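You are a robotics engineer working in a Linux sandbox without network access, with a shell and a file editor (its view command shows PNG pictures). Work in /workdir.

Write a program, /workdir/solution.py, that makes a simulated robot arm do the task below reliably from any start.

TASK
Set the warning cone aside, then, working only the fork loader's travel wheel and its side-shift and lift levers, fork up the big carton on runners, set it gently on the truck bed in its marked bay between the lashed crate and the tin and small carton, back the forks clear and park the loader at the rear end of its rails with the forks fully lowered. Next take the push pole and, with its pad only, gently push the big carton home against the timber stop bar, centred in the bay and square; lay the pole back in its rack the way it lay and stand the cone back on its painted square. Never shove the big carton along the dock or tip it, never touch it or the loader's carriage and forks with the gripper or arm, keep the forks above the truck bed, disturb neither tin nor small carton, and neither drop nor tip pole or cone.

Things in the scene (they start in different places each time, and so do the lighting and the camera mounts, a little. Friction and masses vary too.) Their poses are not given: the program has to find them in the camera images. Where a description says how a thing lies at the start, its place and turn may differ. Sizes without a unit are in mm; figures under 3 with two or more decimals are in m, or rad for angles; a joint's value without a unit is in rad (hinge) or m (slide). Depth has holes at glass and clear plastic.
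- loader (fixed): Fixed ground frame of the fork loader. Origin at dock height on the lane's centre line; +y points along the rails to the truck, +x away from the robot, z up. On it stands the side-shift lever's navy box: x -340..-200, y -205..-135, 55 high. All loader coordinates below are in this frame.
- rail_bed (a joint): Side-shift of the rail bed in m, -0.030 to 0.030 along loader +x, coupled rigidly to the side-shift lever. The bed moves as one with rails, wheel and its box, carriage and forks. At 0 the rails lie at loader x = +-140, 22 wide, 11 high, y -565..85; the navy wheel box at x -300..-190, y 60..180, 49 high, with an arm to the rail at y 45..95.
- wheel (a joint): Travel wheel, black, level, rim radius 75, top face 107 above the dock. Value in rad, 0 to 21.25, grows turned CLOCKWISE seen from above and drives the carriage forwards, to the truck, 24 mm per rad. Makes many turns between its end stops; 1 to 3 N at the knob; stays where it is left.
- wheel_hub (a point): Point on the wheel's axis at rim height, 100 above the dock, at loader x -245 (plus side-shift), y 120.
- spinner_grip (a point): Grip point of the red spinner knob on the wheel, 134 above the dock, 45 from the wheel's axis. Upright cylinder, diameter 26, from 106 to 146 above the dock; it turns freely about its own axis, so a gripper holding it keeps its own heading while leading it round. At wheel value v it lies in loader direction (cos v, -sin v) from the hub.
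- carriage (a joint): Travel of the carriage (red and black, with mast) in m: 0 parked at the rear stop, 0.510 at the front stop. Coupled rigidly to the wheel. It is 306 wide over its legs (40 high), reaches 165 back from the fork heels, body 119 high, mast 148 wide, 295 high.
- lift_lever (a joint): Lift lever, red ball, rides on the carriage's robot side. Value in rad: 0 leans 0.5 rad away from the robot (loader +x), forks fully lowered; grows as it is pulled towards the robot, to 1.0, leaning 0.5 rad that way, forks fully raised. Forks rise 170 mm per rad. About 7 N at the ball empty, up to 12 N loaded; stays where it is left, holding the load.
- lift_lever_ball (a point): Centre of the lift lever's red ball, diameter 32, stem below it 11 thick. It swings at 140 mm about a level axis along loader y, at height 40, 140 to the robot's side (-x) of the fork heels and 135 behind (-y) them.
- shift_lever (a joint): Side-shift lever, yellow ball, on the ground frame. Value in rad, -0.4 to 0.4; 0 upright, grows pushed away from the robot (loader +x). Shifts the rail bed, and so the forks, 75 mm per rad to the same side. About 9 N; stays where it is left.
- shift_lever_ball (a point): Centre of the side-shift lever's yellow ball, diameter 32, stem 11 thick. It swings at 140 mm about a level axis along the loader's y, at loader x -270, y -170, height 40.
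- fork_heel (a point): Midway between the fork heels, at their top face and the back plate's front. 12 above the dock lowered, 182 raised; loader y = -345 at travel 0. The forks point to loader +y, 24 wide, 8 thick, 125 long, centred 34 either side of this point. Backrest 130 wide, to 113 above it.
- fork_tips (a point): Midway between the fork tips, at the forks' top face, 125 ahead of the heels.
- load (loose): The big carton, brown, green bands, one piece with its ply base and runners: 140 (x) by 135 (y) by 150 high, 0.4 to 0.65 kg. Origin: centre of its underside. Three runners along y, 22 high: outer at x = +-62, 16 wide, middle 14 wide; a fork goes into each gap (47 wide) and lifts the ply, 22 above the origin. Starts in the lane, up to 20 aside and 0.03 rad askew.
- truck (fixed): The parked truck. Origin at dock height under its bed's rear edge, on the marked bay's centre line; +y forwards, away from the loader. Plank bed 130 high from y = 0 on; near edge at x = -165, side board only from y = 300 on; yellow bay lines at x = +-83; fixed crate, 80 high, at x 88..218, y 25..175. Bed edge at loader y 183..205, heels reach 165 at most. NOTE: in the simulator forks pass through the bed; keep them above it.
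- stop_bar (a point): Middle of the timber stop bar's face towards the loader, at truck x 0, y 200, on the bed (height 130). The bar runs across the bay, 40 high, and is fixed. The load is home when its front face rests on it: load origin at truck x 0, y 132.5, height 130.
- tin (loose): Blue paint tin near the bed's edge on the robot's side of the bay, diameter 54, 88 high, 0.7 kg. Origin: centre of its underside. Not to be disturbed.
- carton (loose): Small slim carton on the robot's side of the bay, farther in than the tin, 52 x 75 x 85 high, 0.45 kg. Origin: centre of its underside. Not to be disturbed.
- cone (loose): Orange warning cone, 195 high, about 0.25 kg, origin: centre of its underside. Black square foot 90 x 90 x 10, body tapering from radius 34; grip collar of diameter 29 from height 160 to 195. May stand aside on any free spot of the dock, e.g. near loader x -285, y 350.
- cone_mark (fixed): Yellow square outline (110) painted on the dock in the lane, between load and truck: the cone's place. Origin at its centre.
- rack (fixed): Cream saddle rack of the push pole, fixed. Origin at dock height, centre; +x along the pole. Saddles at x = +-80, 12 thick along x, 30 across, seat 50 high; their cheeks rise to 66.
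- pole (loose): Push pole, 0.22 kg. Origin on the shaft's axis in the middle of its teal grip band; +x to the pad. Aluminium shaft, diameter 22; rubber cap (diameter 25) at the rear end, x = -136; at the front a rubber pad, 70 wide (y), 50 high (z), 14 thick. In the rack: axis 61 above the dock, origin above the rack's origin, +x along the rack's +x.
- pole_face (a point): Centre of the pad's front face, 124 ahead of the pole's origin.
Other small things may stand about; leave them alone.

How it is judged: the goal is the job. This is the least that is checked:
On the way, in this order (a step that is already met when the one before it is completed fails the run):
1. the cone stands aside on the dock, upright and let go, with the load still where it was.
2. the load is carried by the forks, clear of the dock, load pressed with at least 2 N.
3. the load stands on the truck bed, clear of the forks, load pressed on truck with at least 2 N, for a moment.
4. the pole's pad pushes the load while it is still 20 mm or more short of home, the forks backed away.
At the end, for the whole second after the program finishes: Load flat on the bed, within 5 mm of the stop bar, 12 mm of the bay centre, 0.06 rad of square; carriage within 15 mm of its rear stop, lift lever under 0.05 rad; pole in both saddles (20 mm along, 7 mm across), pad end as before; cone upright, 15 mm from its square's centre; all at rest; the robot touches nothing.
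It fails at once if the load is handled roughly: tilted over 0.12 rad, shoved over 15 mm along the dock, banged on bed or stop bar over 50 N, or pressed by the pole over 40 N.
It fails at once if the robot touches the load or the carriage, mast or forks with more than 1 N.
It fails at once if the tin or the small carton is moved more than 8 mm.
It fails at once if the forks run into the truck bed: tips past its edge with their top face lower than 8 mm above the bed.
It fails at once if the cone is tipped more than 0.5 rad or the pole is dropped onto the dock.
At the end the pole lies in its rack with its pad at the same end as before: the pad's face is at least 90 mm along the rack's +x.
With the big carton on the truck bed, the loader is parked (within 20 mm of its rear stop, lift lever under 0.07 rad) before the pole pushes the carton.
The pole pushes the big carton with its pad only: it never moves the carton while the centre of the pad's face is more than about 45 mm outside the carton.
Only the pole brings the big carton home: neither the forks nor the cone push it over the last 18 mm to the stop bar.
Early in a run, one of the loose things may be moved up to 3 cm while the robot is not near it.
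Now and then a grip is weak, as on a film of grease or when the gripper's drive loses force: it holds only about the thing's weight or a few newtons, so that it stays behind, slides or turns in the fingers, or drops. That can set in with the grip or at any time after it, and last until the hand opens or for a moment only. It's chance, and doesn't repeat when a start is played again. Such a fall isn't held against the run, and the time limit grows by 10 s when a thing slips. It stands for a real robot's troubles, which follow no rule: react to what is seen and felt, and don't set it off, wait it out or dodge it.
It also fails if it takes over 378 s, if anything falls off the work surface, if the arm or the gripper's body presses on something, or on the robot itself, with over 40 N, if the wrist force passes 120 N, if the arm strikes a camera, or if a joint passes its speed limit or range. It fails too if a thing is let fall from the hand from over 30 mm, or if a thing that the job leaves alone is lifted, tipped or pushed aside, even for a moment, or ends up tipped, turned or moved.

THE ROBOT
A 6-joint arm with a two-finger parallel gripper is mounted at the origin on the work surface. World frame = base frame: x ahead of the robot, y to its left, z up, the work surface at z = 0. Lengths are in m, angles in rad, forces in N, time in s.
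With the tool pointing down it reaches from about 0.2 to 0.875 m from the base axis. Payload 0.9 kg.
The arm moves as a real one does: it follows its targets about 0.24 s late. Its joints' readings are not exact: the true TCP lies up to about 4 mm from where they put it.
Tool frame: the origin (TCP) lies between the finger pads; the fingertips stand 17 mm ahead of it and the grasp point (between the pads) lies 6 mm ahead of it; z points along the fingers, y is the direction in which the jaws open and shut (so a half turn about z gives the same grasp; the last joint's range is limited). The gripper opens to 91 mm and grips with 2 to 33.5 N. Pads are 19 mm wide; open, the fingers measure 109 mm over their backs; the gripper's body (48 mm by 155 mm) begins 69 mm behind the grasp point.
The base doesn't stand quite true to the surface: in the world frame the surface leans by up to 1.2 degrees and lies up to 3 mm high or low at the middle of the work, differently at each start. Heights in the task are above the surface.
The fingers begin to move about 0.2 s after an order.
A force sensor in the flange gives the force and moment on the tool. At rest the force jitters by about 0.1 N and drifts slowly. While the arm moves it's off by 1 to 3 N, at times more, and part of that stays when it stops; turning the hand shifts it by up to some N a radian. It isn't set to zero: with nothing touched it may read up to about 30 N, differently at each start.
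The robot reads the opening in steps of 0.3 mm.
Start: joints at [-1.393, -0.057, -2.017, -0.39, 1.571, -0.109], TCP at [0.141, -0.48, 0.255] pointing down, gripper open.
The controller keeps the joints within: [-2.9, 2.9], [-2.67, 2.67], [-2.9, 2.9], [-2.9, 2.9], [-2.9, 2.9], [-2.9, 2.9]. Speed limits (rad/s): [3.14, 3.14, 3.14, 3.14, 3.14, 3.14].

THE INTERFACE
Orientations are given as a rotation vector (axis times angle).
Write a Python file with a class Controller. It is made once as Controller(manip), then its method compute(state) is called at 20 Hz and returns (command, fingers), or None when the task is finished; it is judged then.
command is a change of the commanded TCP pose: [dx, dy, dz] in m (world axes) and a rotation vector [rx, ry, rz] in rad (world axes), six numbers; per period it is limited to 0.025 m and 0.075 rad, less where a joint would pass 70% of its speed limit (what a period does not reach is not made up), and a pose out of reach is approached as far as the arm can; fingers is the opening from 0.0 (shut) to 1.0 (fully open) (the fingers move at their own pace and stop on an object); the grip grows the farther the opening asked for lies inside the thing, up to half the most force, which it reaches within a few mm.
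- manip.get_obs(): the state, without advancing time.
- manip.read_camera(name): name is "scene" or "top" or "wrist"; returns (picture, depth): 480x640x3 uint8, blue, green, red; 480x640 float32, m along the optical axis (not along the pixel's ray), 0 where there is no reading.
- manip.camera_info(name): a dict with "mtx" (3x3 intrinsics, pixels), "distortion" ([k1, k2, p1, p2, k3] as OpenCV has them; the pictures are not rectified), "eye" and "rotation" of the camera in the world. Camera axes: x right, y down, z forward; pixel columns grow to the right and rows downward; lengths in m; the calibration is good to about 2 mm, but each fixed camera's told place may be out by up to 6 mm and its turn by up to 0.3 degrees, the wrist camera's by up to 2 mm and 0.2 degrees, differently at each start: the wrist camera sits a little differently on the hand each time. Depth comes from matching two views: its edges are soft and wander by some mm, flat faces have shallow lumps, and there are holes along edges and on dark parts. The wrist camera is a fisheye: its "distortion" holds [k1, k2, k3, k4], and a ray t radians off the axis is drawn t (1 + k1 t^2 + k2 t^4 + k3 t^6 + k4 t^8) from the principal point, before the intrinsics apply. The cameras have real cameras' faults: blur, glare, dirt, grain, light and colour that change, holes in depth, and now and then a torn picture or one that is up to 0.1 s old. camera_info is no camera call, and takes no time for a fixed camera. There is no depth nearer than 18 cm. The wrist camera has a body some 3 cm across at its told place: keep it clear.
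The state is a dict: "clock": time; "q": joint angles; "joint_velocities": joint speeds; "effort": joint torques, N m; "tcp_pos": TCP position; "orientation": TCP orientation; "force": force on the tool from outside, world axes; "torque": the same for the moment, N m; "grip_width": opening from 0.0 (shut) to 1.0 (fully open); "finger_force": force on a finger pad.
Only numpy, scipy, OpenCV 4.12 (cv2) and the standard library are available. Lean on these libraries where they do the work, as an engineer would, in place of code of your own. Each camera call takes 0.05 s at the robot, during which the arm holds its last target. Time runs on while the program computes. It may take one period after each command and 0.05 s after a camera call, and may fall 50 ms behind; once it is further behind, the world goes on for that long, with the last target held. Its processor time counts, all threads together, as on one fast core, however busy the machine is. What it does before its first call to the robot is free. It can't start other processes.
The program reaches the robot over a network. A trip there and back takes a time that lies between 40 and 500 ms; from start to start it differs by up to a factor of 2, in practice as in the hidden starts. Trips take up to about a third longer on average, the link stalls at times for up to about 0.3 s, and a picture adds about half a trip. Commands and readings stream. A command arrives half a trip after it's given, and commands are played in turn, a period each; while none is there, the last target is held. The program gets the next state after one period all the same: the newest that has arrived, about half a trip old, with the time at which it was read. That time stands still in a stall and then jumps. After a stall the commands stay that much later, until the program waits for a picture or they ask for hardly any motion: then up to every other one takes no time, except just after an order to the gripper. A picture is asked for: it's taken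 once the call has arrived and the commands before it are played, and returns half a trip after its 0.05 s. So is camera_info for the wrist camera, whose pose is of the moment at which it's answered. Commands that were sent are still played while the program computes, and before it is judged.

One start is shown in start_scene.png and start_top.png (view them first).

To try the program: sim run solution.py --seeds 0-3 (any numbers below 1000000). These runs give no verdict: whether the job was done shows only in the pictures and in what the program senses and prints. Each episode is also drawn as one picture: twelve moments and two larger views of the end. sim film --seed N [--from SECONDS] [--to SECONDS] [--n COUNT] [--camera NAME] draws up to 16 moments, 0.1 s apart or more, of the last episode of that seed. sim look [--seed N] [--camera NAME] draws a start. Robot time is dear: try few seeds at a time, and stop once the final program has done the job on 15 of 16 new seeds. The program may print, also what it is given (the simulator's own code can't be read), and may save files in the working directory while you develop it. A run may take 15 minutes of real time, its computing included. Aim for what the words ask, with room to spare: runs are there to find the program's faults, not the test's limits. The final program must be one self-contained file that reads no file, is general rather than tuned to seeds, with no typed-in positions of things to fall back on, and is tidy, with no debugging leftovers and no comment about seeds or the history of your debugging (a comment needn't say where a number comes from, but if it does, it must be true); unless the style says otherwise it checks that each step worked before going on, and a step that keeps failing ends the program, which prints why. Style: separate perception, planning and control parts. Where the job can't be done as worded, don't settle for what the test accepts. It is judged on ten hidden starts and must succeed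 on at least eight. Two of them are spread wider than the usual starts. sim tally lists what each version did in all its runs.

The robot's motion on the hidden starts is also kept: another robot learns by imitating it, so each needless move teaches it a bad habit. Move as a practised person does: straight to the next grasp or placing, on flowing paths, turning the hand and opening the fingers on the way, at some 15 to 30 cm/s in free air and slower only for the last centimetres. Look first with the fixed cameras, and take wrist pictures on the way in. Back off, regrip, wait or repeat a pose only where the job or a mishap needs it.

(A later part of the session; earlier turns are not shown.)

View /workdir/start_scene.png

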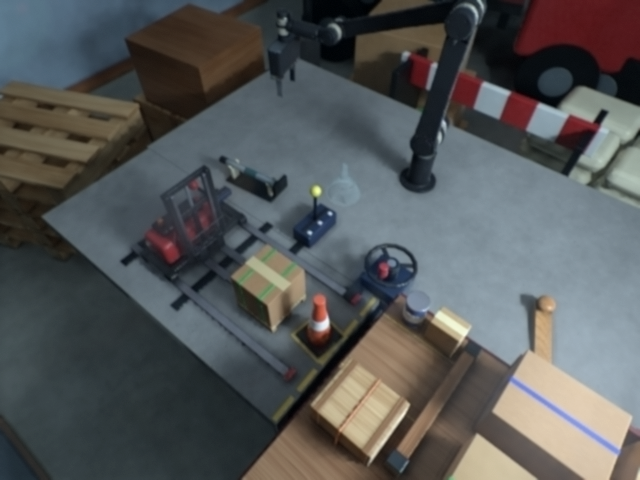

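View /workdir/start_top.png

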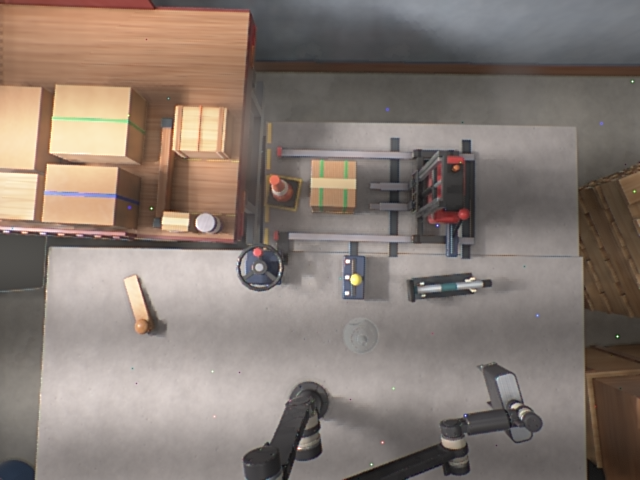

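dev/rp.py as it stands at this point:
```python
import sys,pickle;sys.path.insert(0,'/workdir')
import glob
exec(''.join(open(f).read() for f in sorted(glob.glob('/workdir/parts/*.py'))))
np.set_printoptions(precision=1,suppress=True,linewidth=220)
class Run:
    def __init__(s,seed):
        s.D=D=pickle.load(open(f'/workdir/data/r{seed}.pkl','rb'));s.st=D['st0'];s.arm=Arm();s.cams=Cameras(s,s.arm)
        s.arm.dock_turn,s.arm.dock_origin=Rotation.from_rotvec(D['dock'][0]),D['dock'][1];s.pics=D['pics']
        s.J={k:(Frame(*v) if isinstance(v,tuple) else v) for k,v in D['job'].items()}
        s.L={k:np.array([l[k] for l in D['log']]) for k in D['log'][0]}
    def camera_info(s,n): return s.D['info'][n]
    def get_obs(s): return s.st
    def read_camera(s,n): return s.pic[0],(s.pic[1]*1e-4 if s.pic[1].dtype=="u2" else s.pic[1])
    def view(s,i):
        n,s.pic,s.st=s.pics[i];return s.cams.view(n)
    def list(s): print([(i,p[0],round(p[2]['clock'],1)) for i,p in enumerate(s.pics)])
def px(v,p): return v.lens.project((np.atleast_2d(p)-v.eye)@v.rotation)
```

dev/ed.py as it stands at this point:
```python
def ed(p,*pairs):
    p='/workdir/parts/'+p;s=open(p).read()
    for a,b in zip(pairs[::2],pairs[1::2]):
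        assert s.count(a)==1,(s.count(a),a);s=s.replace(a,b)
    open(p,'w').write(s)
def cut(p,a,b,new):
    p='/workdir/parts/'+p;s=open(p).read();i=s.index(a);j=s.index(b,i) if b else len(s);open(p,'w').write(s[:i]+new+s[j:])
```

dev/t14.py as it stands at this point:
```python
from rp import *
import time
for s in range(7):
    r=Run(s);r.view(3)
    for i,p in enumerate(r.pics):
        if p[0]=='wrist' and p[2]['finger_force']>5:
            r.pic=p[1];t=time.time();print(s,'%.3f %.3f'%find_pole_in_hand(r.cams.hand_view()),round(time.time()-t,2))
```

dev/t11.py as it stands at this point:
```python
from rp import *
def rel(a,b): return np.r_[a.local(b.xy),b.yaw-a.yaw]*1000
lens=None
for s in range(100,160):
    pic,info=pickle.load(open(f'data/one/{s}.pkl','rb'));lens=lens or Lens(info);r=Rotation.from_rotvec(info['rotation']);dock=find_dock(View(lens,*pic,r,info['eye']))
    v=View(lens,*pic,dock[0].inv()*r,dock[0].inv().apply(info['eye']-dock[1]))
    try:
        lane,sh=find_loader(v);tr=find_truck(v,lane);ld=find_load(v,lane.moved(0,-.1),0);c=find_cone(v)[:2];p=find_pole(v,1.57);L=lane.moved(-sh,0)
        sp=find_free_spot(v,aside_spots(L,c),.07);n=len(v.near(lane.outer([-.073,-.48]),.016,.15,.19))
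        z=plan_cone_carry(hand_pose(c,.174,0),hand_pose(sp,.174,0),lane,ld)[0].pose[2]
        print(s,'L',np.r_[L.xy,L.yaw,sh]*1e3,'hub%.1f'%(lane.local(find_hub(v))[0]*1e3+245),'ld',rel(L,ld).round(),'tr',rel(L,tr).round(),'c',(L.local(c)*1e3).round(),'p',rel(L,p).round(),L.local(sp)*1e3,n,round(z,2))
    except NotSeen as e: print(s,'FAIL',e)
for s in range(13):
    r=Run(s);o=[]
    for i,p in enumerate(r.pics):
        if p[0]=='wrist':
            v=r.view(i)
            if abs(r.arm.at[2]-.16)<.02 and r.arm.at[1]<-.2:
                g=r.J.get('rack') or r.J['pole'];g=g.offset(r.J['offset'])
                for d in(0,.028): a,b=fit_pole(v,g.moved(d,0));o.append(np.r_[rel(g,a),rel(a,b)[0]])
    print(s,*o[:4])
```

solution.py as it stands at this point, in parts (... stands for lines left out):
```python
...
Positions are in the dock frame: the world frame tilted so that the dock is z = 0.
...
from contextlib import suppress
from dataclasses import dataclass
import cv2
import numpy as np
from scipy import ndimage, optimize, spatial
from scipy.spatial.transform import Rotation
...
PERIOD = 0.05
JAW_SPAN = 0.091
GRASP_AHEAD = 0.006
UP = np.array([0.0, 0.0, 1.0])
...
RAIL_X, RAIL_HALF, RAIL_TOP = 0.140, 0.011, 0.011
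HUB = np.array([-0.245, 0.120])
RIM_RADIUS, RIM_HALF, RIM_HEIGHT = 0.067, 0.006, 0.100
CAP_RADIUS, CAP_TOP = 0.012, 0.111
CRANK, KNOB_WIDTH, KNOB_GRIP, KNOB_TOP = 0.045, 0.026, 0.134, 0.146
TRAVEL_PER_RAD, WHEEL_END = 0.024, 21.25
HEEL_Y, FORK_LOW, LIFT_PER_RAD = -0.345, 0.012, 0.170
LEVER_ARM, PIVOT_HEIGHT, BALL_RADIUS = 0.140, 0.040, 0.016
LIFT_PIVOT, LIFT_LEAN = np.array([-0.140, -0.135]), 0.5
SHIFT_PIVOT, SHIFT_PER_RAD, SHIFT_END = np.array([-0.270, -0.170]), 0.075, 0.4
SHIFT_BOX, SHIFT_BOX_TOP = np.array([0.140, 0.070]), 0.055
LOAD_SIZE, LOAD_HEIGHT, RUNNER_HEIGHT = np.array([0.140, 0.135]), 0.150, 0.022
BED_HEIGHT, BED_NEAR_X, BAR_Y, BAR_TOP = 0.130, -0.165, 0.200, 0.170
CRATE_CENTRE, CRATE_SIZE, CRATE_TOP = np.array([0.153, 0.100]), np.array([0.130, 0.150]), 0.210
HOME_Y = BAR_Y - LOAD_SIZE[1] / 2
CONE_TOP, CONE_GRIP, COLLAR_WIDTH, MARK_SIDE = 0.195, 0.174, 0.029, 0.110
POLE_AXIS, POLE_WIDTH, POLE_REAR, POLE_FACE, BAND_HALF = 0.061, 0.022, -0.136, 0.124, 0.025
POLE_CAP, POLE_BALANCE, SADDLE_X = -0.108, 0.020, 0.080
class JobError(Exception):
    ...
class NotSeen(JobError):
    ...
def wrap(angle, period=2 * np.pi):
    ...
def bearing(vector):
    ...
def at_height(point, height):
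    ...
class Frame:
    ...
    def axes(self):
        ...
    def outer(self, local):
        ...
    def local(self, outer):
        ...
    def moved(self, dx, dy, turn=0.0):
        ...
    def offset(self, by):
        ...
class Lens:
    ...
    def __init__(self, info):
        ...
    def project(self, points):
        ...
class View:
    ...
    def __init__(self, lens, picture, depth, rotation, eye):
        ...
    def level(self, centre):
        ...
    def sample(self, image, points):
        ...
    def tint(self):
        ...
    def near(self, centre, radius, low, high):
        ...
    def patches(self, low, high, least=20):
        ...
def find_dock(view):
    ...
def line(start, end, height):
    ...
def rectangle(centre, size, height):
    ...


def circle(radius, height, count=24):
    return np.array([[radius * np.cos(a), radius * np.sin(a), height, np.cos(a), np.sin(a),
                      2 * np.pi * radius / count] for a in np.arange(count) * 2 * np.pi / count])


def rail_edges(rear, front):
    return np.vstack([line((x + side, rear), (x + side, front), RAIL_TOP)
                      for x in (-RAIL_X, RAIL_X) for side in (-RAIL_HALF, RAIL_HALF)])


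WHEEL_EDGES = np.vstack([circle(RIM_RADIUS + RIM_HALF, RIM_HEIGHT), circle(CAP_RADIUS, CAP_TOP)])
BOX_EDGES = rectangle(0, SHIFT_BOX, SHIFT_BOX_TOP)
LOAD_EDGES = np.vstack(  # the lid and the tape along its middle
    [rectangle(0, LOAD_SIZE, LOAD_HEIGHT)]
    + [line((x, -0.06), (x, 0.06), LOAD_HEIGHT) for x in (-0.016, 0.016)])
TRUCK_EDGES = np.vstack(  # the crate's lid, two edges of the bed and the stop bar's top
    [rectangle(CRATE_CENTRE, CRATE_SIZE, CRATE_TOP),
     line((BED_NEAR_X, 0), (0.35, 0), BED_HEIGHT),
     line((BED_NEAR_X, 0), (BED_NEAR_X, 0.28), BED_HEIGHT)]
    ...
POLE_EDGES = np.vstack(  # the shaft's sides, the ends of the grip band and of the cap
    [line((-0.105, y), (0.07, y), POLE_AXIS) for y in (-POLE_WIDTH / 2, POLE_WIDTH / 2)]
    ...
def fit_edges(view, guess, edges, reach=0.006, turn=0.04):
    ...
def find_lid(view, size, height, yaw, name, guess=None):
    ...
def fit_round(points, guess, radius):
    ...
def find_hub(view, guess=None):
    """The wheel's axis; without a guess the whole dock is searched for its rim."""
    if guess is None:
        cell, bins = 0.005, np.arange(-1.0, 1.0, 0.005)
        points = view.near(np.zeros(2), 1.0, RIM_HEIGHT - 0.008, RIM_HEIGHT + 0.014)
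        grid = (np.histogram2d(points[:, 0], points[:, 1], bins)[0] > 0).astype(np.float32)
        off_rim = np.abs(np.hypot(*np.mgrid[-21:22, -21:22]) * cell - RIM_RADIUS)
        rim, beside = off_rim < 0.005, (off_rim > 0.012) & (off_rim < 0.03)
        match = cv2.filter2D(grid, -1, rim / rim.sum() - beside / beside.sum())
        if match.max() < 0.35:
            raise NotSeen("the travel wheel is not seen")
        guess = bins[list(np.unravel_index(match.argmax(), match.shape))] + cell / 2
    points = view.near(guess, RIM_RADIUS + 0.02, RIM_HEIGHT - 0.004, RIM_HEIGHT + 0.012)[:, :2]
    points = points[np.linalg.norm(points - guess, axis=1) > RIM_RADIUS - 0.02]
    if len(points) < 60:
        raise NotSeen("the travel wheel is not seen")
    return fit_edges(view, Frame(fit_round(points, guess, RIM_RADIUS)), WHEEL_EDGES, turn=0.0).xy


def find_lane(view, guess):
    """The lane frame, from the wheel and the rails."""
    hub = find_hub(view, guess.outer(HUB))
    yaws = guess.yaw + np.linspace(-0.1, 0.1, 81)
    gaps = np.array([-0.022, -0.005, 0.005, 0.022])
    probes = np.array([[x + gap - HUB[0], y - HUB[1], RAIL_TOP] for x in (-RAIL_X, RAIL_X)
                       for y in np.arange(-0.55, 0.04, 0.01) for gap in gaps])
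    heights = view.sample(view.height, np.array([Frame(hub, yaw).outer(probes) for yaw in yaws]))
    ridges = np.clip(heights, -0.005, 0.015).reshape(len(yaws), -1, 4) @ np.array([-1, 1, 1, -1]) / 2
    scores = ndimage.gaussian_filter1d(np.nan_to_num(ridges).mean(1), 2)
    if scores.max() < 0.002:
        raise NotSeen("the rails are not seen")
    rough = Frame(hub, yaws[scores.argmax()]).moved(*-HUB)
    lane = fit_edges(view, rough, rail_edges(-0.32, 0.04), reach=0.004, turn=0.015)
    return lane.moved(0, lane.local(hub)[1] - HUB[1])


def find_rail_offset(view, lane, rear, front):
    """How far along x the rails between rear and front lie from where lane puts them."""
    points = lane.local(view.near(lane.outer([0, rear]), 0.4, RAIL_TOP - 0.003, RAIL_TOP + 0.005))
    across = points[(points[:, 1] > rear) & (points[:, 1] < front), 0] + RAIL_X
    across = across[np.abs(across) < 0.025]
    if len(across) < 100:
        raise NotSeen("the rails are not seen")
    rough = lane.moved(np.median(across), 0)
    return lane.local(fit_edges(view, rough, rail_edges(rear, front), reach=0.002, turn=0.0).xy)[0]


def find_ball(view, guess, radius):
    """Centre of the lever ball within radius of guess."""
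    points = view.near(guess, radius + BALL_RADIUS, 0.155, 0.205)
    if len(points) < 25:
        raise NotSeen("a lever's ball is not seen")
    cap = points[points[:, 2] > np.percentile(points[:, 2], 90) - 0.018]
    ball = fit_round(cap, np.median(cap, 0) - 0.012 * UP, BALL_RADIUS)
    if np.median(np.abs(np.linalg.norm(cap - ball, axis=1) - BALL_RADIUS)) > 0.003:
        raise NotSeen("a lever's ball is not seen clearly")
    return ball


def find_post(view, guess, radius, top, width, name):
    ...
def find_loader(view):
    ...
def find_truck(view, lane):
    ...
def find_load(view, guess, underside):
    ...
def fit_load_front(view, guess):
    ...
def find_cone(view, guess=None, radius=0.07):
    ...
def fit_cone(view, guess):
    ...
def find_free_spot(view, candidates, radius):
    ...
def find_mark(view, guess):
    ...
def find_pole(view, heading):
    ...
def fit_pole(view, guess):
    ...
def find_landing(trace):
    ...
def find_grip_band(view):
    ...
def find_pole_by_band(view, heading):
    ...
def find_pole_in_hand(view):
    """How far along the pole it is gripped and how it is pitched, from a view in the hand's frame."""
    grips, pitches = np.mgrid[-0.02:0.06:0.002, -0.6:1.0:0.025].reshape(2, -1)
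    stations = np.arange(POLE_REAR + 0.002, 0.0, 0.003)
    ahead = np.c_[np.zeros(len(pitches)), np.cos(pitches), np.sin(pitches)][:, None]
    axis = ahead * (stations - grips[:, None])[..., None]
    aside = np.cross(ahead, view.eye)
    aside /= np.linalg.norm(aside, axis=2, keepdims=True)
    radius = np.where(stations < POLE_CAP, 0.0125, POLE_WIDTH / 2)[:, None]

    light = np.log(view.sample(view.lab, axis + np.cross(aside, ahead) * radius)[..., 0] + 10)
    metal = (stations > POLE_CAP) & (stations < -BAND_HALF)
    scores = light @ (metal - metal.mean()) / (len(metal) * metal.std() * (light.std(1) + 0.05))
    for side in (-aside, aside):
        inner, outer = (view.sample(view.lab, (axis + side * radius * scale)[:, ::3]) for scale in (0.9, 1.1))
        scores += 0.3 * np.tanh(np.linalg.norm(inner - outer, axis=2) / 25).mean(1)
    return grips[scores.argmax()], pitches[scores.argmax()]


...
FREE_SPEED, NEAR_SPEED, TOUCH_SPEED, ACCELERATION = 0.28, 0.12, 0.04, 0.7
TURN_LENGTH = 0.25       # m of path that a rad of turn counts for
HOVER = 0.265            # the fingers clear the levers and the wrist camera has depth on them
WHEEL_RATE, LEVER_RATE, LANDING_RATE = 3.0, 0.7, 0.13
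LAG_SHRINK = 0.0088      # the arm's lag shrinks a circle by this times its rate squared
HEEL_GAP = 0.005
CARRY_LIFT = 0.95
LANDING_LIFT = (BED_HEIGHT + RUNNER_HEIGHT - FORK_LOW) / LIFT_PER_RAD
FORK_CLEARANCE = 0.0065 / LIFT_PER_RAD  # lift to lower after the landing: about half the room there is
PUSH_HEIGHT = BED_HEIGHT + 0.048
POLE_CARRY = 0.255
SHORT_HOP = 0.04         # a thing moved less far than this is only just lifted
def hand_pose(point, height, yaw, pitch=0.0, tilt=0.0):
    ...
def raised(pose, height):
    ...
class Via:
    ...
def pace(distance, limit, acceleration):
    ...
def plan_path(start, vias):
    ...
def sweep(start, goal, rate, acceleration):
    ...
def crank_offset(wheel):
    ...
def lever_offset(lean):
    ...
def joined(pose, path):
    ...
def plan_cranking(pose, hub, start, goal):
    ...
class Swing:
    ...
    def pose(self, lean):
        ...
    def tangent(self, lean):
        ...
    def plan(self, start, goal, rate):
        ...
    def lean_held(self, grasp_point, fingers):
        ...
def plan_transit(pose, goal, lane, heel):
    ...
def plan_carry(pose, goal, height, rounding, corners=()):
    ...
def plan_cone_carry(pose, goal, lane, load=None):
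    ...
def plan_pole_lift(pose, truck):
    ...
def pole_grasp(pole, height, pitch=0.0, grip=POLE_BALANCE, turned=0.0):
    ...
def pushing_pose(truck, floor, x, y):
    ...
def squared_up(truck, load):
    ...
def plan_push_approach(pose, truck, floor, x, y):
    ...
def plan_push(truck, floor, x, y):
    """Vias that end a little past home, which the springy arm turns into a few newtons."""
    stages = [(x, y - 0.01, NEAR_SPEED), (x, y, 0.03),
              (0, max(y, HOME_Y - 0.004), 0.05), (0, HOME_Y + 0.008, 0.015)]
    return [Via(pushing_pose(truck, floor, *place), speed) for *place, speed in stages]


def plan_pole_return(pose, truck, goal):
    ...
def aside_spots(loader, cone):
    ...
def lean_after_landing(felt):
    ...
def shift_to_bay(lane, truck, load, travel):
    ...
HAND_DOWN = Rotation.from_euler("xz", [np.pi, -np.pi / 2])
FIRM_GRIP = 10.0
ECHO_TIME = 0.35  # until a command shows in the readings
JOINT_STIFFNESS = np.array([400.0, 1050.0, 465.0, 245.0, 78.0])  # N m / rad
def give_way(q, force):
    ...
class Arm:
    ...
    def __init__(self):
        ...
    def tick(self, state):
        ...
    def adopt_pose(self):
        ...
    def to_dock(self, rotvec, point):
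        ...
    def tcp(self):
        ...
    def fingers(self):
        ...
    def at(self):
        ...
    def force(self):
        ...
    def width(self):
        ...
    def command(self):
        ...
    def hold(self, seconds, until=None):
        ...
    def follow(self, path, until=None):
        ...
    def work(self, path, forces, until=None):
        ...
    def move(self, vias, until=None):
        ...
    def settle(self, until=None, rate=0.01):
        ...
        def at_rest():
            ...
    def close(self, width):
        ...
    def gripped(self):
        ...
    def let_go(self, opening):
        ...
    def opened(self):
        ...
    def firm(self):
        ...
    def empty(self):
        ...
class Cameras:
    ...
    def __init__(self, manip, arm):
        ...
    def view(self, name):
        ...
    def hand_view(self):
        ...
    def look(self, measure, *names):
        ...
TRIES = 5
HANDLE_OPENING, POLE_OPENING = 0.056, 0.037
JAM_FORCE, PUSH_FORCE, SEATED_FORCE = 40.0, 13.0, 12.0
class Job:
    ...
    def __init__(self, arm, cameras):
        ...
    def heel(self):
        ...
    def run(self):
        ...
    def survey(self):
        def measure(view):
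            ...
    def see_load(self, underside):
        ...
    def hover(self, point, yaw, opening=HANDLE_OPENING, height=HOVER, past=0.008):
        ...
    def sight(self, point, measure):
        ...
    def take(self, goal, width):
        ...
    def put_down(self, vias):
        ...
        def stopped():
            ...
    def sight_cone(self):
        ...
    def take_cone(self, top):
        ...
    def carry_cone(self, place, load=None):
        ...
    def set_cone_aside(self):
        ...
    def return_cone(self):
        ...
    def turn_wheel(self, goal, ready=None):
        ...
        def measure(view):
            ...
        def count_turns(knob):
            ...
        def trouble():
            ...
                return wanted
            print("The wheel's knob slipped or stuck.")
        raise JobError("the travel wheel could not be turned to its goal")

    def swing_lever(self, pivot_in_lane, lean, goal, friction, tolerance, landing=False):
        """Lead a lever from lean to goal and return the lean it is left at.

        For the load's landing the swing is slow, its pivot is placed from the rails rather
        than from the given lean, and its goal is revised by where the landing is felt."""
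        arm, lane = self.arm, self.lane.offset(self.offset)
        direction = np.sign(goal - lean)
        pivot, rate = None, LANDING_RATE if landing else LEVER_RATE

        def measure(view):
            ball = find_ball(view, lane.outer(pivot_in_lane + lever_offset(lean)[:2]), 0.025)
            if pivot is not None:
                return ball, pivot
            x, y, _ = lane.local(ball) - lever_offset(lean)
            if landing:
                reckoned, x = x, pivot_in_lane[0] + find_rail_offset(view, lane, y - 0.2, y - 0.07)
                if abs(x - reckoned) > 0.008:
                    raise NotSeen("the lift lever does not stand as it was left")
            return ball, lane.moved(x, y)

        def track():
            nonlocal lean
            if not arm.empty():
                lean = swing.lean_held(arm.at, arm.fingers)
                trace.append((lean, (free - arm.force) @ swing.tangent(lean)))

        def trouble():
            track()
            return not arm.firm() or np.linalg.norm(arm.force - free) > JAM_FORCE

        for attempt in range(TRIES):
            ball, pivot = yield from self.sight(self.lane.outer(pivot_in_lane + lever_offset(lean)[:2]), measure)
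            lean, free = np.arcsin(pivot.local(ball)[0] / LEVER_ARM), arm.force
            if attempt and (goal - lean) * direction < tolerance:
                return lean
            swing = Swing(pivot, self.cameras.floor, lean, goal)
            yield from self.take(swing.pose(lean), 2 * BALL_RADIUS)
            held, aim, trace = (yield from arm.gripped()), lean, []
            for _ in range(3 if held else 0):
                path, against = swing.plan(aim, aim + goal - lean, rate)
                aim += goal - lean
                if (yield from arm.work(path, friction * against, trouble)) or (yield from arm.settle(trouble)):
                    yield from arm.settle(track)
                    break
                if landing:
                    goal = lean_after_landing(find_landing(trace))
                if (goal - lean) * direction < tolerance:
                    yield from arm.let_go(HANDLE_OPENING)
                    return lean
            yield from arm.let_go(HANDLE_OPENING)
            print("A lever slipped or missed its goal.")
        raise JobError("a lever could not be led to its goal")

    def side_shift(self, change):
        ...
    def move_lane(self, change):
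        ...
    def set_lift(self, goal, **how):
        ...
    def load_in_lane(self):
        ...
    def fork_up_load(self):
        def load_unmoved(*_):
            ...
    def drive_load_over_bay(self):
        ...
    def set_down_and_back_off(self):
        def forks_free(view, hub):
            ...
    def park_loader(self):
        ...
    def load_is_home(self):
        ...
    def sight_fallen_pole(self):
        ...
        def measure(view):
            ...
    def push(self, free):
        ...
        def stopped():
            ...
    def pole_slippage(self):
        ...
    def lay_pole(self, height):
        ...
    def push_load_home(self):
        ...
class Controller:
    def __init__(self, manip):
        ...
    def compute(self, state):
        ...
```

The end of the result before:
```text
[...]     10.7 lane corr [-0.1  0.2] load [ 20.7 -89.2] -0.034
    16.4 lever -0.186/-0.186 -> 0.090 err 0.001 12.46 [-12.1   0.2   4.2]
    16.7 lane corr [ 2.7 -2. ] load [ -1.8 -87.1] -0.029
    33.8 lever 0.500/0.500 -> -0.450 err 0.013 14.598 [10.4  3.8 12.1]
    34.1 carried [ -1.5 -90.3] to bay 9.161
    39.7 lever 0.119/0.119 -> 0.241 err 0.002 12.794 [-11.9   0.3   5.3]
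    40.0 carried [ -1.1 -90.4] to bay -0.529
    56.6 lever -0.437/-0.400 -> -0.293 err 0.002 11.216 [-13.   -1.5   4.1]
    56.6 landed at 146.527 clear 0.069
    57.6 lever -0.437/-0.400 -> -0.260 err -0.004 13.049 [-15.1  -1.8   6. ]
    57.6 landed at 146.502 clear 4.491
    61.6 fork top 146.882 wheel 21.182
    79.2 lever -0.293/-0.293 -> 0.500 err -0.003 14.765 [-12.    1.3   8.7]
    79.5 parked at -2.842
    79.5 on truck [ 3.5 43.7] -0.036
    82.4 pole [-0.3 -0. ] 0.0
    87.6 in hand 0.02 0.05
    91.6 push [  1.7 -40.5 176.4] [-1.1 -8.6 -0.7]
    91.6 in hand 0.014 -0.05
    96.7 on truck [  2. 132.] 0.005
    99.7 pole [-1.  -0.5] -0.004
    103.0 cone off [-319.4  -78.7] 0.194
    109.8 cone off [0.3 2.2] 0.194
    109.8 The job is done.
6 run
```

```bash
cd /workdir; cat > dev/t17.py <<'E'
from rp import *
r=Run(21);lane=r.J['lane'].offset(r.J['offset']);ims=[]
for i,p in enumerate(r.pics):
    v=r.view(i)
    if p[0]=='top' and p[2]['clock']<18:
        try: l=find_lane(v,r.J['lane'].moved(-.03 if p[2]['clock']<14 else -.01,0));print(i,np.r_[l.xy,l.yaw]*1e3,l.local(find_hub(v,l.outer(HUB)))*1e3)
        except NotSeen as e: print(e)
        if i==1: ims.append(cv2.resize(r.pic[0][100:340,200:520],None,fx=2,fy=2))
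    if p[0]=='wrist' and 50<p[2]['clock']<56:
        h=lane.local(find_hub(v,lane.outer(HUB)));print(h*1e3,[round(find_rail_offset(v,lane,y,y+.1)*1e3,1) for y in(-.3,-.22,-.14)],lane.local(find_ball(v,lane.outer([-.19,.03]),.025))*1e3,np.abs(r.st['joint_velocities']).max());ims.append(r.pic[0])
r=Run(19)
for p in r.pics:
    if p[0]=='wrist' and 80<p[2]['clock']<87: ims.append(p[1][0])
cv2.imwrite('pics/a.png',np.vstack([np.hstack(ims[:2]),np.hstack(ims[2:4])]))
E
python3 dev/t17.py
```

View /workdir/pics/a.png

```text
0 [685.7  27.3 -16.9] [-241.8  120. ]
1 [685.7  27.4 -16.9] [-241.8  120. ]
3 [685.8  27.3 -16.7] [-241.9  120.1]
4 [685.7  27.6 -16.8] [-241.7  120.1]
6 [709.2  24.9 -24.2] [-245.2  120. ]
[-243.3  116.8] [np.float64(-1.8), np.float64(-2.2), np.float64(-2.2)] [-196.7   25.9  166.2] 0.0021812577519775074
```

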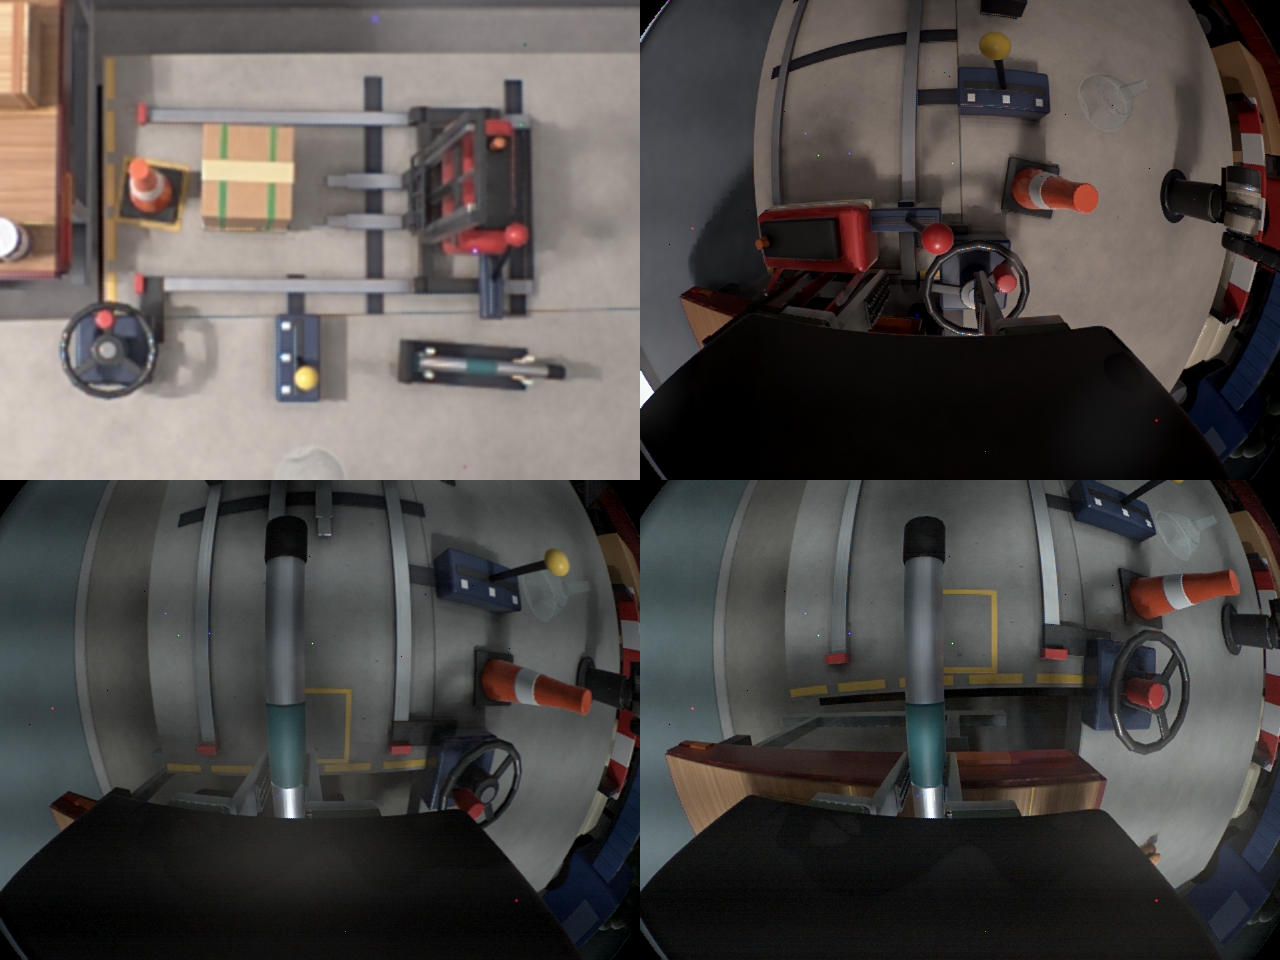

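```bash
cd /workdir/dev; python3 - <<'E'
from ed import *
cut('2_perc.py','def rail_edges','WHEEL_EDGES','')
ed('2_perc.py','BOX_EDGES = ','''LANE_EDGES = np.vstack(  # the rails, the parked forks and the wheel
    [line((x + side, -0.32), (x + side, 0.04), RAIL_TOP)
     for x in (-RAIL_X, RAIL_X) for side in (-RAIL_HALF, RAIL_HALF)]
    + [line((x, HEEL_Y + 0.01), (x, HEEL_Y + 0.085), FORK_LOW) for x in (-0.046, -0.022, 0.022, 0.046)]
    + [WHEEL_EDGES[::2] + np.r_[HUB, 0, 0, 0, 0]])
BOX_EDGES = ''','''    lane = fit_edges(view, rough, rail_edges(-0.32, 0.04), reach=0.004, turn=0.015)
    return lane.moved(0, lane.local(hub)[1] - HUB[1])''','''    skyline = cv2.dilate(np.nan_to_num(view.height), np.ones((7, 7)))
    hidden = view.sample(skyline, rough.outer(LANE_EDGES[None, :, :3]))[0] > LANE_EDGES[:, 2] + 0.06
    return fit_edges(view, rough, LANE_EDGES[~hidden], reach=0.004, turn=0.015)''')
cut('2_perc.py','def find_rail_offset','def find_ball','''def find_near_rail(view, lane, y):
    """The x in lane of the rail on the robot's side, around y, from close by."""
    points = view.near(lane.outer([-RAIL_X, y]), 0.05, RAIL_TOP - 0.003, RAIL_TOP + 0.005)
    across = lane.local(points)[:, 0]
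    across = across[np.abs(across + RAIL_X) < 0.022]
    if len(across) < 100:
        raise NotSeen("the rails are not seen")
    return np.median(across)


''')
cut('2_perc.py','    light = np.log(view','    for side in (-aside','''    def likeness(values, pattern, noise):
        return values @ (pattern - pattern.mean()) / (len(pattern) * pattern.std() * (values.std(1) + noise))

    crest = view.sample(view.lab, axis + np.cross(aside, ahead) * radius)
    scores = (likeness(np.log(crest[..., 0] + 10), stations > POLE_CAP, 0.05)
              + likeness(-crest[..., 1], np.abs(stations) < BAND_HALF, 1.0))
''')
ed('2_perc.py',"POLE_REAR + 0.002, 0.0, 0.003","POLE_REAR + 0.002, 0.035, 0.0025")
ed('5_job.py','''                reckoned, x = x, pivot_in_lane[0] + find_rail_offset(view, lane, y - 0.2, y - 0.07)
                if abs(x - reckoned) > 0.008:
                    raise NotSeen("the lift lever does not stand as it was left")
''','''                rail = find_near_rail(view, lane, y - 0.11)
                if abs(x - rail) > 0.012:
                    raise NotSeen("the lift lever does not stand as it was left")
                x = (x + rail) / 2
''','''its pivot is placed from the rails rather
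        than from the given lean, and''','''its pivot is also placed by the rail that it
        lies over, and''')
ed('3_plan.py',"HOME_Y + 0.008","HOME_Y + 0.010")
E
cd ..; cat > dev/t14.py <<'E'
from rp import *
for s in range(13,22):
    r=Run(s);r.view(2);o=[];lane=r.J['lane'].offset(r.J['offset'])
    for i,p in enumerate(r.pics):
        if p[0]=='wrist' and p[2]['finger_force']>5:
            r.pic=p[1];o.append('%.3f %.3f'%find_pole_in_hand(r.cams.hand_view()))
        elif p[0]=='top' and i in(1,4,6):
            try: o.append('y%.1f'%(find_loader(r.view(1))[0].yaw*1e3) if i==1 else 'y%.1f'%(1e3*find_lane(r.view(i),Frame(find_hub(r.view(i)),lane.yaw).moved(*-HUB)).yaw))
            except NotSeen as e:o.append(str(e))
        elif p[0]=='wrist' and 44<p[2]['clock']<57:
            v=r.view(i)
            try: find_ball(v,lane.outer([-.19,.03]),.025);o.append('rail-hub %.1f'%((find_near_rail(v,lane,-.08)-lane.local(find_hub(v,lane.outer(HUB)))[0]-.105)*1e3))
            except NotSeen: pass
    print(s,o)
E
python3 dev/t14.py; python3 dev/t11.py | grep -o 'FAIL.*\|hub[-0-9.]*' | tr '\n' ' '; cat parts/*.py | grep -v '#D$' > solution.py; awk 'length>110' solution.py; sed -n '/^# The job/,$p' solution.py
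```

```text
13 ['y-16.1', '0.022 0.075', '0.022 0.075']
14 ['y24.5', 'y24.1', 'y24.9', 'rail-hub -1.1']
15 ['y-27.3', 'y-27.7', 'y-27.2', 'rail-hub 0.0']
16 ['y-11.8', 'y-11.4', 'y-11.8', 'rail-hub 0.3', '0.020 0.025', '0.020 0.000']
17 ['y-8.9', 'y-9.5', 'y-9.1', 'rail-hub -0.6', '0.018 0.000', '0.018 -0.025']
18 ['y-27.0', 'y-27.4', 'y-25.9', 'rail-hub -0.2', '0.020 0.025', '0.020 0.000']
19 ['y-22.5', 'y-22.6', 'y-21.6', 'rail-hub 1.0', 'rail-hub -1.2', '0.018 -0.025', '0.020 0.050']
20 ['y1.1', 'y1.6', 'y1.4', 'rail-hub 1.0', '0.020 0.025', '0.018 0.000']
21 ['y-25.1', 'y-24.7', 'y-24.8', 'rail-hub -1.3', '0.020 0.025', '0.018 -0.025']
hub0.4 hub-0.0 hub-0.0 hub0.4 hub0.1 hub-0.0 hub0.3 hub0.2 hub0.1 hub-0.1 hub0.5 hub0.4 hub-0.5 hub0.7 hub0.0 hub-0.0 hub0.3 hub0.0 hub0.4 hub0.1 hub0.1 hub0.0 hub0.1 hub0.1 hub-0.1 hub-0.0 hub0.4 hub0.0 hub0.5 hub0.5 hub0.1 hub-0.1 hub-0.1 hub0.3 hub-0.0 hub0.0 hub0.0 hub0.6 hub0.4 hub-0.1 hub0.1 hub0.5 hub0.1 hub0.1 hub0.1 hub0.2 hub0.4 hub-0.0 hub0.1 hub0.3 hub-0.1 hub1.0 hub0.0 hub0.5 hub0.2 hub0.1 hub-0.1 hub0.5 hub-0.3 hub0.1         vias = plan_cone_carry(arm.pose, goal, self.lane.offset(self.offset), load and load.offset(self.offset))
            ball, pivot = yield from self.sight(self.lane.outer(pivot_in_lane + lever_offset(lean)[:2]), measure)
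                if (yield from arm.work(path, friction * against, trouble)) or (yield from arm.settle(trouble)):
            yield from self.set_lift(LANDING_LIFT - 0.8 * FORK_CLEARANCE, friction=8.0, tolerance=0.016, landing=True)
# The job
# ======================================================================================

TRIES = 5
HANDLE_OPENING, POLE_OPENING = 0.056, 0.037
JAM_FORCE, PUSH_FORCE, SEATED_FORCE = 40.0, 13.0, 12.0


class Job:
    """The steps of the task. Things are kept where the top camera sees them; the wrist
    camera gives the offset from there to where the arm finds them."""

    def __init__(self, arm, cameras):
        self.arm, self.cameras, self.look = arm, cameras, cameras.look
        self.offset, self.lane_floor = np.zeros(2), 0.0
        self.lane = self.truck = self.load = self.cone = self.spot = self.mark = self.rack = None
        self.shift = self.wheel = self.lift = 0.0

    @property
    def heel(self):
        return HEEL_Y + self.wheel * TRAVEL_PER_RAD

    def run(self):
        yield from self.survey()
        yield from self.set_cone_aside()
        yield from self.fork_up_load()
        yield from self.drive_load_over_bay()
        yield from self.set_down_and_back_off()
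        yield from self.park_loader()
        yield from self.push_load_home()
        yield from self.return_cone()

    # ---- looking ----

    def survey(self):
        def measure(view):
            self.lane, self.shift = find_loader(view)
            self.truck = find_truck(view, self.lane)
            self.load = find_lid(view, LOAD_SIZE, LOAD_HEIGHT, self.lane.yaw, "big carton")
            self.cone, self.rack = find_cone(view)[:2], find_pole(view, self.lane.yaw + np.pi / 2)
            self.spot = find_free_spot(view, aside_spots(self.lane.moved(-self.shift, 0), self.cone), 0.07)
            parked_ball = self.lane.outer(LIFT_PIVOT + [0, HEEL_Y] + lever_offset(LIFT_LEAN)[:2])
            if len(view.near(parked_ball, BALL_RADIUS, 0.15, 0.19)) < 15:
                raise NotSeen("the loader is not seen parked with its forks down")

        # The readings match the robot's target only once it has had a first command.
        yield from self.arm.follow([self.arm.pose + [0, 0, 0.0002, 0, 0, 0]])
        self.arm.dock_turn, self.arm.dock_origin = self.look(find_dock, "top")
        self.look(measure, "top")
        yield from self.arm.hold(0.15)
        self.arm.adopt_pose()

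    def see_load(self, underside):
        self.load = self.look(lambda view: find_load(view, self.load, underside), "top")

    # ---- reaching ----

    def hover(self, point, yaw, opening=HANDLE_OPENING, height=HOVER, past=0.008):
        """Bring the hand over a point, far enough past it for the wrist camera to see it."""
        arm = self.arm
        yield from arm.opened()
        above = Frame(point + self.offset, yaw).outer([0, past])
        goal = hand_pose(above, height + self.cameras.floor, yaw)
        path = plan_path(arm.pose, plan_transit(arm.pose, goal, self.lane, self.heel))
        yield from arm.follow(path[:len(path) // 2])
        arm.opening = opening
        yield from arm.follow(path[len(path) // 2:])
        yield from arm.settle(rate=0.02)

    def sight(self, point, measure):
        """What measure makes of the wrist view over a point; another angle may get rid of glare."""
        for past in (0.008, 0.025):
            yield from self.hover(point, self.lane.yaw, past=past)
            with suppress(NotSeen):
                return self.look(measure, "wrist")
        yield from self.hover(point - 0.04 * self.lane.axes[0], self.lane.yaw)
        return self.look(measure, "wrist")

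    def take(self, goal, width):
        """Go down to a pose and start closing the fingers."""
        yield from self.arm.move([Via(raised(goal, goal[2] + 0.05), rounding=0.025), Via(goal, NEAR_SPEED)])
        yield from self.arm.hold(0.15)
        yield from self.arm.close(width)

    def put_down(self, vias):
        """Carry the held thing along the vias until it is seated; False if it is lost on the way."""
        arm = self.arm
        path = plan_path(arm.pose, vias)
        descent = np.flatnonzero(path[:, 2] >= min(path[-1, 2] + 0.04, path[:, 2].max()))[-1]
        if (yield from arm.follow(path[:descent], arm.empty)):
            return False
        carrying = arm.force[2]

        def stopped():
            return arm.empty() or arm.force[2] - carrying > SEATED_FORCE

        if (yield from arm.follow(path[descent:], stopped)) or (yield from arm.settle(stopped)):
            if arm.empty():
                return False
            yield from arm.move([Via(raised(arm.pose, arm.at[2]))])
        return True

    # ---- the cone ----

    def sight_cone(self):
        """Bring the hand over the cone; return the wrist view and the cone's top in it."""
        for _ in range(TRIES):
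            yield from self.hover(self.cone, self.lane.yaw, past=0.02)
            try:
                view, top = self.look(lambda view: (view, fit_cone(view, self.cone + self.offset)), "wrist")
            except NotSeen:
                self.cone = self.look(lambda view: find_cone(view, self.cone, 0.22), "top", "scene")[:2]
                continue
            self.cone = top[:2] - self.offset
            return view, top
        raise JobError("the wrist camera does not find the cone")

    def take_cone(self, top):
        height = top[2] - CONE_TOP + CONE_GRIP + self.cameras.floor
        yield from self.take(hand_pose(top, height, self.lane.yaw), COLLAR_WIDTH)

    def carry_cone(self, place, load=None):
        """Stand the cone that is being gripped on place; True if it got there."""
        arm = self.arm
        goal = hand_pose(place + self.offset, CONE_GRIP + self.lane_floor - 0.001, self.lane.yaw)
        vias = plan_cone_carry(arm.pose, goal, self.lane.offset(self.offset), load and load.offset(self.offset))
        arrived = (yield from arm.gripped()) and (yield from self.put_down(vias))
        yield from arm.let_go(HANDLE_OPENING)
        if arrived:
            self.cone = place
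        else:
            print("The cone slipped.")
            self.cone = arm.at[:2] - self.offset
        return arrived

    def set_cone_aside(self):
        """Also relates the two cameras, by the load that both see, and notes the cone's square."""
        stand = Frame(self.cone, self.lane.yaw)
        for attempt in range(TRIES):
            view, top = yield from self.sight_cone()
            yield from self.take_cone(top)
            if attempt == 0:
                self.see_load(0.0)
                self.offset = fit_load_front(view, self.load) - self.load.xy
                self.lane_floor = self.cameras.floor
                with suppress(NotSeen):
                    self.mark = find_mark(view, stand.offset(self.offset)).offset(-self.offset)
            if (yield from self.carry_cone(self.spot, self.load)):
                self.mark = self.mark or self.look(lambda view: find_mark(view, stand), "top")
                return
        raise JobError("the cone could not be set aside")

    def return_cone(self):
        for _ in range(TRIES + 1):
            _, top = yield from self.sight_cone()
            if np.linalg.norm(self.cone - self.mark.xy) < 0.009:
                return
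            yield from self.take_cone(top)
            yield from self.carry_cone(self.mark.xy)
        raise JobError("the cone could not be stood on its square")

    # ---- the loader's controls ----

    def turn_wheel(self, goal, ready=None):
        """Crank the wheel to goal. False, with the wheel unturned, if ready(view, hub) objects."""
        arm, yaw = self.arm, self.lane.yaw

        def measure(view):
            hub = Frame(find_hub(view, self.lane.outer(HUB) + self.offset), yaw)
            return view, hub, find_post(view, hub.xy, CRANK + 0.005, KNOB_TOP, KNOB_WIDTH, "wheel's knob")

        def count_turns(knob):
            self.wheel += wrap(-bearing(hub.local(knob)) - self.wheel)

        def trouble():
            if not arm.firm():
                return True
            count_turns(arm.at)
            return np.linalg.norm(arm.force - free) > JAM_FORCE

        for _ in range(TRIES):
            x, y = crank_offset(self.wheel)
            view, hub, knob = yield from self.sight(self.lane.outer(HUB + [x, max(y, -0.01)]), measure)
            count_turns(knob)
            free = arm.force
            yield from self.take(hand_pose(knob, KNOB_GRIP + self.cameras.floor, yaw), KNOB_WIDTH)
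            wanted = ready is None or ready(view, hub)
            held = yield from arm.gripped()
            if wanted and held:
                path = plan_cranking(arm.pose, hub, self.wheel, goal)
                held = not ((yield from arm.follow(path, trouble)) or (yield from arm.settle(trouble)))
            yield from arm.let_go(HANDLE_OPENING)
            if not wanted or (held and abs(self.wheel - goal) < 0.2):
                return wanted
            print("The wheel's knob slipped or stuck.")
        raise JobError("the travel wheel could not be turned to its goal")

    def swing_lever(self, pivot_in_lane, lean, goal, friction, tolerance, landing=False):
        """Lead a lever from lean to goal and return the lean it is left at.

        For the load's landing the swing is slow, its pivot is also placed by the rail that it
        lies over, and its goal is revised by where the landing is felt."""
        arm, lane = self.arm, self.lane.offset(self.offset)
        direction = np.sign(goal - lean)
        pivot, rate = None, LANDING_RATE if landing else LEVER_RATE

        def measure(view):
            ball = find_ball(view, lane.outer(pivot_in_lane + lever_offset(lean)[:2]), 0.025)
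            if pivot is not None:
                return ball, pivot
            x, y, _ = lane.local(ball) - lever_offset(lean)
            if landing:
                rail = find_near_rail(view, lane, y - 0.11)
                if abs(x - rail) > 0.012:
                    raise NotSeen("the lift lever does not stand as it was left")
                x = (x + rail) / 2
            return ball, lane.moved(x, y)

        def track():
            nonlocal lean
            if not arm.empty():
                lean = swing.lean_held(arm.at, arm.fingers)
                trace.append((lean, (free - arm.force) @ swing.tangent(lean)))

        def trouble():
            track()
            return not arm.firm() or np.linalg.norm(arm.force - free) > JAM_FORCE

        for attempt in range(TRIES):
            ball, pivot = yield from self.sight(self.lane.outer(pivot_in_lane + lever_offset(lean)[:2]), measure)
            lean, free = np.arcsin(pivot.local(ball)[0] / LEVER_ARM), arm.force
            if attempt and (goal - lean) * direction < tolerance:
                return lean
            swing = Swing(pivot, self.cameras.floor, lean, goal)
            yield from self.take(swing.pose(lean), 2 * BALL_RADIUS)
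            held, aim, trace = (yield from arm.gripped()), lean, []
            for _ in range(3 if held else 0):
                path, against = swing.plan(aim, aim + goal - lean, rate)
                aim += goal - lean
                if (yield from arm.work(path, friction * against, trouble)) or (yield from arm.settle(trouble)):
                    yield from arm.settle(track)
                    break
                if landing:
                    goal = lean_after_landing(find_landing(trace))
                if (goal - lean) * direction < tolerance:
                    yield from arm.let_go(HANDLE_OPENING)
                    return lean
            yield from arm.let_go(HANDLE_OPENING)
            print("A lever slipped or missed its goal.")
        raise JobError("a lever could not be led to its goal")

    def side_shift(self, change):
        """Shift the forks as far as the lever allows; False if that would be next to nothing."""
        lean = self.shift / SHIFT_PER_RAD
        goal = np.clip(lean + change / SHIFT_PER_RAD, -SHIFT_END, SHIFT_END)
        if abs(goal - lean) * SHIFT_PER_RAD < 0.0025:
            return False
        lean = yield from self.swing_lever(SHIFT_PIVOT - [self.shift, 0], lean, goal, 11.0, 0.022)
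        self.move_lane(lean * SHIFT_PER_RAD - self.shift)
        return True

    def move_lane(self, change):
        self.lane, self.shift = self.lane.moved(change, 0), self.shift + change

    def set_lift(self, goal, **how):
        lean = yield from self.swing_lever(LIFT_PIVOT + [0, self.heel], LIFT_LEAN - self.lift,
                                           LIFT_LEAN - goal, **how)
        self.lift = LIFT_LEAN - lean

    # ---- loading ----

    def load_in_lane(self):
        """Look how far aside of the forks and how far along the lane the load stands."""
        lane, self.load = self.look(lambda view: (find_lane(view, self.lane),
                                                  find_load(view, self.load, 0.0)), "top")
        self.move_lane(self.lane.local(self.load.xy)[0] - lane.local(self.load.xy)[0])
        return self.lane.local(self.load.xy)

    def fork_up_load(self):
        def load_unmoved(*_):
            self.see_load(0.0)
            return np.linalg.norm(self.lane.local(self.load.xy) - [aside, ahead]) < 0.003

        for _ in range(TRIES + 1):
            aside, ahead = self.load_in_lane()
            if (yield from self.side_shift(aside)):
                continue
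            if abs(aside) > 0.0075:
                break
            gap = HEEL_GAP + abs(self.load.yaw - self.lane.yaw) * LOAD_SIZE[0] / 2
            travel = ahead - LOAD_SIZE[1] / 2 - gap - HEEL_Y
            if (yield from self.turn_wheel(travel / TRAVEL_PER_RAD, load_unmoved)):
                yield from self.set_lift(CARRY_LIFT, friction=13.5, tolerance=0.03)
                return
        raise JobError("the forks could not be lined up with the big carton")

    def drive_load_over_bay(self):
        front = WHEEL_END - 0.05
        travel = (front - self.wheel) * TRAVEL_PER_RAD
        for _ in range(TRIES):
            self.see_load(FORK_LOW + self.lift * LIFT_PER_RAD - RUNNER_HEIGHT)
            change = shift_to_bay(self.lane, self.truck, self.load, travel)
            before = self.lane.xy
            if abs(change) < 0.004 or not (yield from self.side_shift(change)):
                break
            self.load = self.load.offset(self.lane.xy - before)
        if abs(change) > 0.014:
            raise JobError("the big carton could not be lined up with its bay")
        yield from self.turn_wheel(front)
        self.load = self.load.offset(self.lane.axes[1] * travel)

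    def set_down_and_back_off(self):
        def forks_free(view, hub):
            pivot = hub.moved(*(LIFT_PIVOT + [0, self.heel] - HUB))
            try:
                ball = find_ball(view, pivot.outer(lever_offset(LIFT_LEAN - self.lift)), 0.02)
            except NotSeen:
                return True  # the hand felt the lever reach its goal
            self.lift = LIFT_LEAN - np.arcsin(pivot.local(ball)[0] / LEVER_ARM)
            return self.lift < LANDING_LIFT - 0.25 * FORK_CLEARANCE

        for _ in range(TRIES):
            yield from self.set_lift(LANDING_LIFT - 0.8 * FORK_CLEARANCE, friction=8.0, tolerance=0.016, landing=True)
            if (yield from self.turn_wheel(0.0, forks_free)):
                return
        raise JobError("the forks could not be lowered clear of the big carton")

    def park_loader(self):
        yield from self.set_lift(0.0, friction=9.0, tolerance=0.02)
        ball = self.lane.local(self.arm.at[:2] - self.offset)
        if ball[1] - LIFT_PIVOT[1] - HEEL_Y > 0.010:
            yield from self.turn_wheel(0.0)

    # ---- the pole ----

    def load_is_home(self):
        self.see_load(BED_HEIGHT)
        x, y = self.truck.local(self.load.xy)
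        if y < HOME_Y - 0.0035:
            return False
        if abs(x) > 0.013 or abs(self.load.yaw - self.truck.yaw) > 0.06:
            raise JobError("the big carton is at the stop bar, but not centred and square")
        return True

    def sight_fallen_pole(self):
        """Bring the hand over the pole that lies outside its rack; return the pose that grips it."""
        def measure(view):
            return find_pole_by_band(view, heading)

        heading = self.rack.yaw
        pole, height, _ = self.look(measure, "top", "wrist", "scene")
        heading = pole.yaw
        x, y = self.lane.local(pole.xy)
        if x > -0.21 and -0.21 < y - self.heel < 0.03:
            raise JobError("the pole lies too near the carriage to be picked up")
        yield from self.hover(pole.xy, heading - np.pi / 2, POLE_OPENING, max(HOVER, height + 0.1), 0.02)
        pole, height, pitch = self.look(measure, "wrist")
        return pole_grasp(pole, max(height, 0.014) + self.cameras.floor, pitch)

    def push(self, free):
        """Push the load with the held pole, unless the grip weakens or the pole has moved in it."""
        arm = self.arm
        place = self.truck.offset(self.offset), self.lane_floor, *squared_up(self.truck, self.load)

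        def stopped():
            return not arm.firm() or np.linalg.norm((arm.force - free)[:2]) > PUSH_FORCE

        if (yield from arm.move(plan_push_approach(arm.pose, *place), stopped)):
            return
        if self.pole_slippage() is None:
            yield from arm.move(plan_push(*place), stopped)
            yield from arm.hold(0.2, stopped)

    def pole_slippage(self):
        """Where the pole is gripped and how it is turned, if it has moved in the fingers."""
        grip, turned = find_pole_in_hand(self.cameras.hand_view())
        if abs(grip - POLE_BALANCE) < 0.009 and abs(turned) < 0.16:
            return None
        return grip, max(turned, -0.4)

    def lay_pole(self, height):
        """Lay the held pole in its rack; False if it is lost on the way."""
        if self.arm.empty():
            return False
        grip, turned = self.pole_slippage() or (POLE_BALANCE, 0.0)
        goal = pole_grasp(self.rack.offset(self.offset), height - 0.001, 0.0, grip, turned)
        return (yield from self.put_down(plan_pole_return(self.arm.pose, self.truck, goal)))

    def push_load_home(self):
        arm = self.arm
        home, rack_height = self.load_is_home(), None
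        for _ in range(TRIES + 1):
            yield from self.hover(self.rack.xy, self.rack.yaw - np.pi / 2, POLE_OPENING, 0.16, POLE_BALANCE)
            if home is None:
                home = self.load_is_home()
            try:
                pole, rack = self.look(lambda view: fit_pole(view, self.rack.offset(self.offset)), "wrist")
            except NotSeen:
                if rack_height is None:
                    raise
                grasp = yield from self.sight_fallen_pole()
            else:
                if rack_height is None:
                    self.rack, rack_height = rack.offset(-self.offset), POLE_AXIS + self.cameras.floor
                along, across = np.abs(self.rack.local(pole.xy - self.offset))
                if home and along < 0.012 and across < 0.007:
                    return
                grasp = pole_grasp(pole, rack_height)
            free = arm.force
            yield from self.take(grasp, POLE_WIDTH)
            held = yield from arm.gripped()
            if held and not home:
                yield from self.push(free)
            laid = held and (yield from self.lay_pole(rack_height))
            yield from arm.let_go(POLE_OPENING)
            if laid:
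                home = self.load_is_home()
            else:
                print("The pole slipped.")
                home = None  # the arm may hide the load until it is back at the rack
        raise JobError("the big carton could not be pushed home and the pole laid back")


class Controller:
    def __init__(self, manip):
        self.arm = Arm()
        self.steps = Job(self.arm, Cameras(manip, self.arm)).run()

    def compute(self, state):
        self.arm.tick(state)
        try:
            next(self.steps)
        except StopIteration:
            print("The job is done.")
            return None
        except JobError as error:
            print(f"Stopped: {error}.")
            return None
        return self.arm.command()
```

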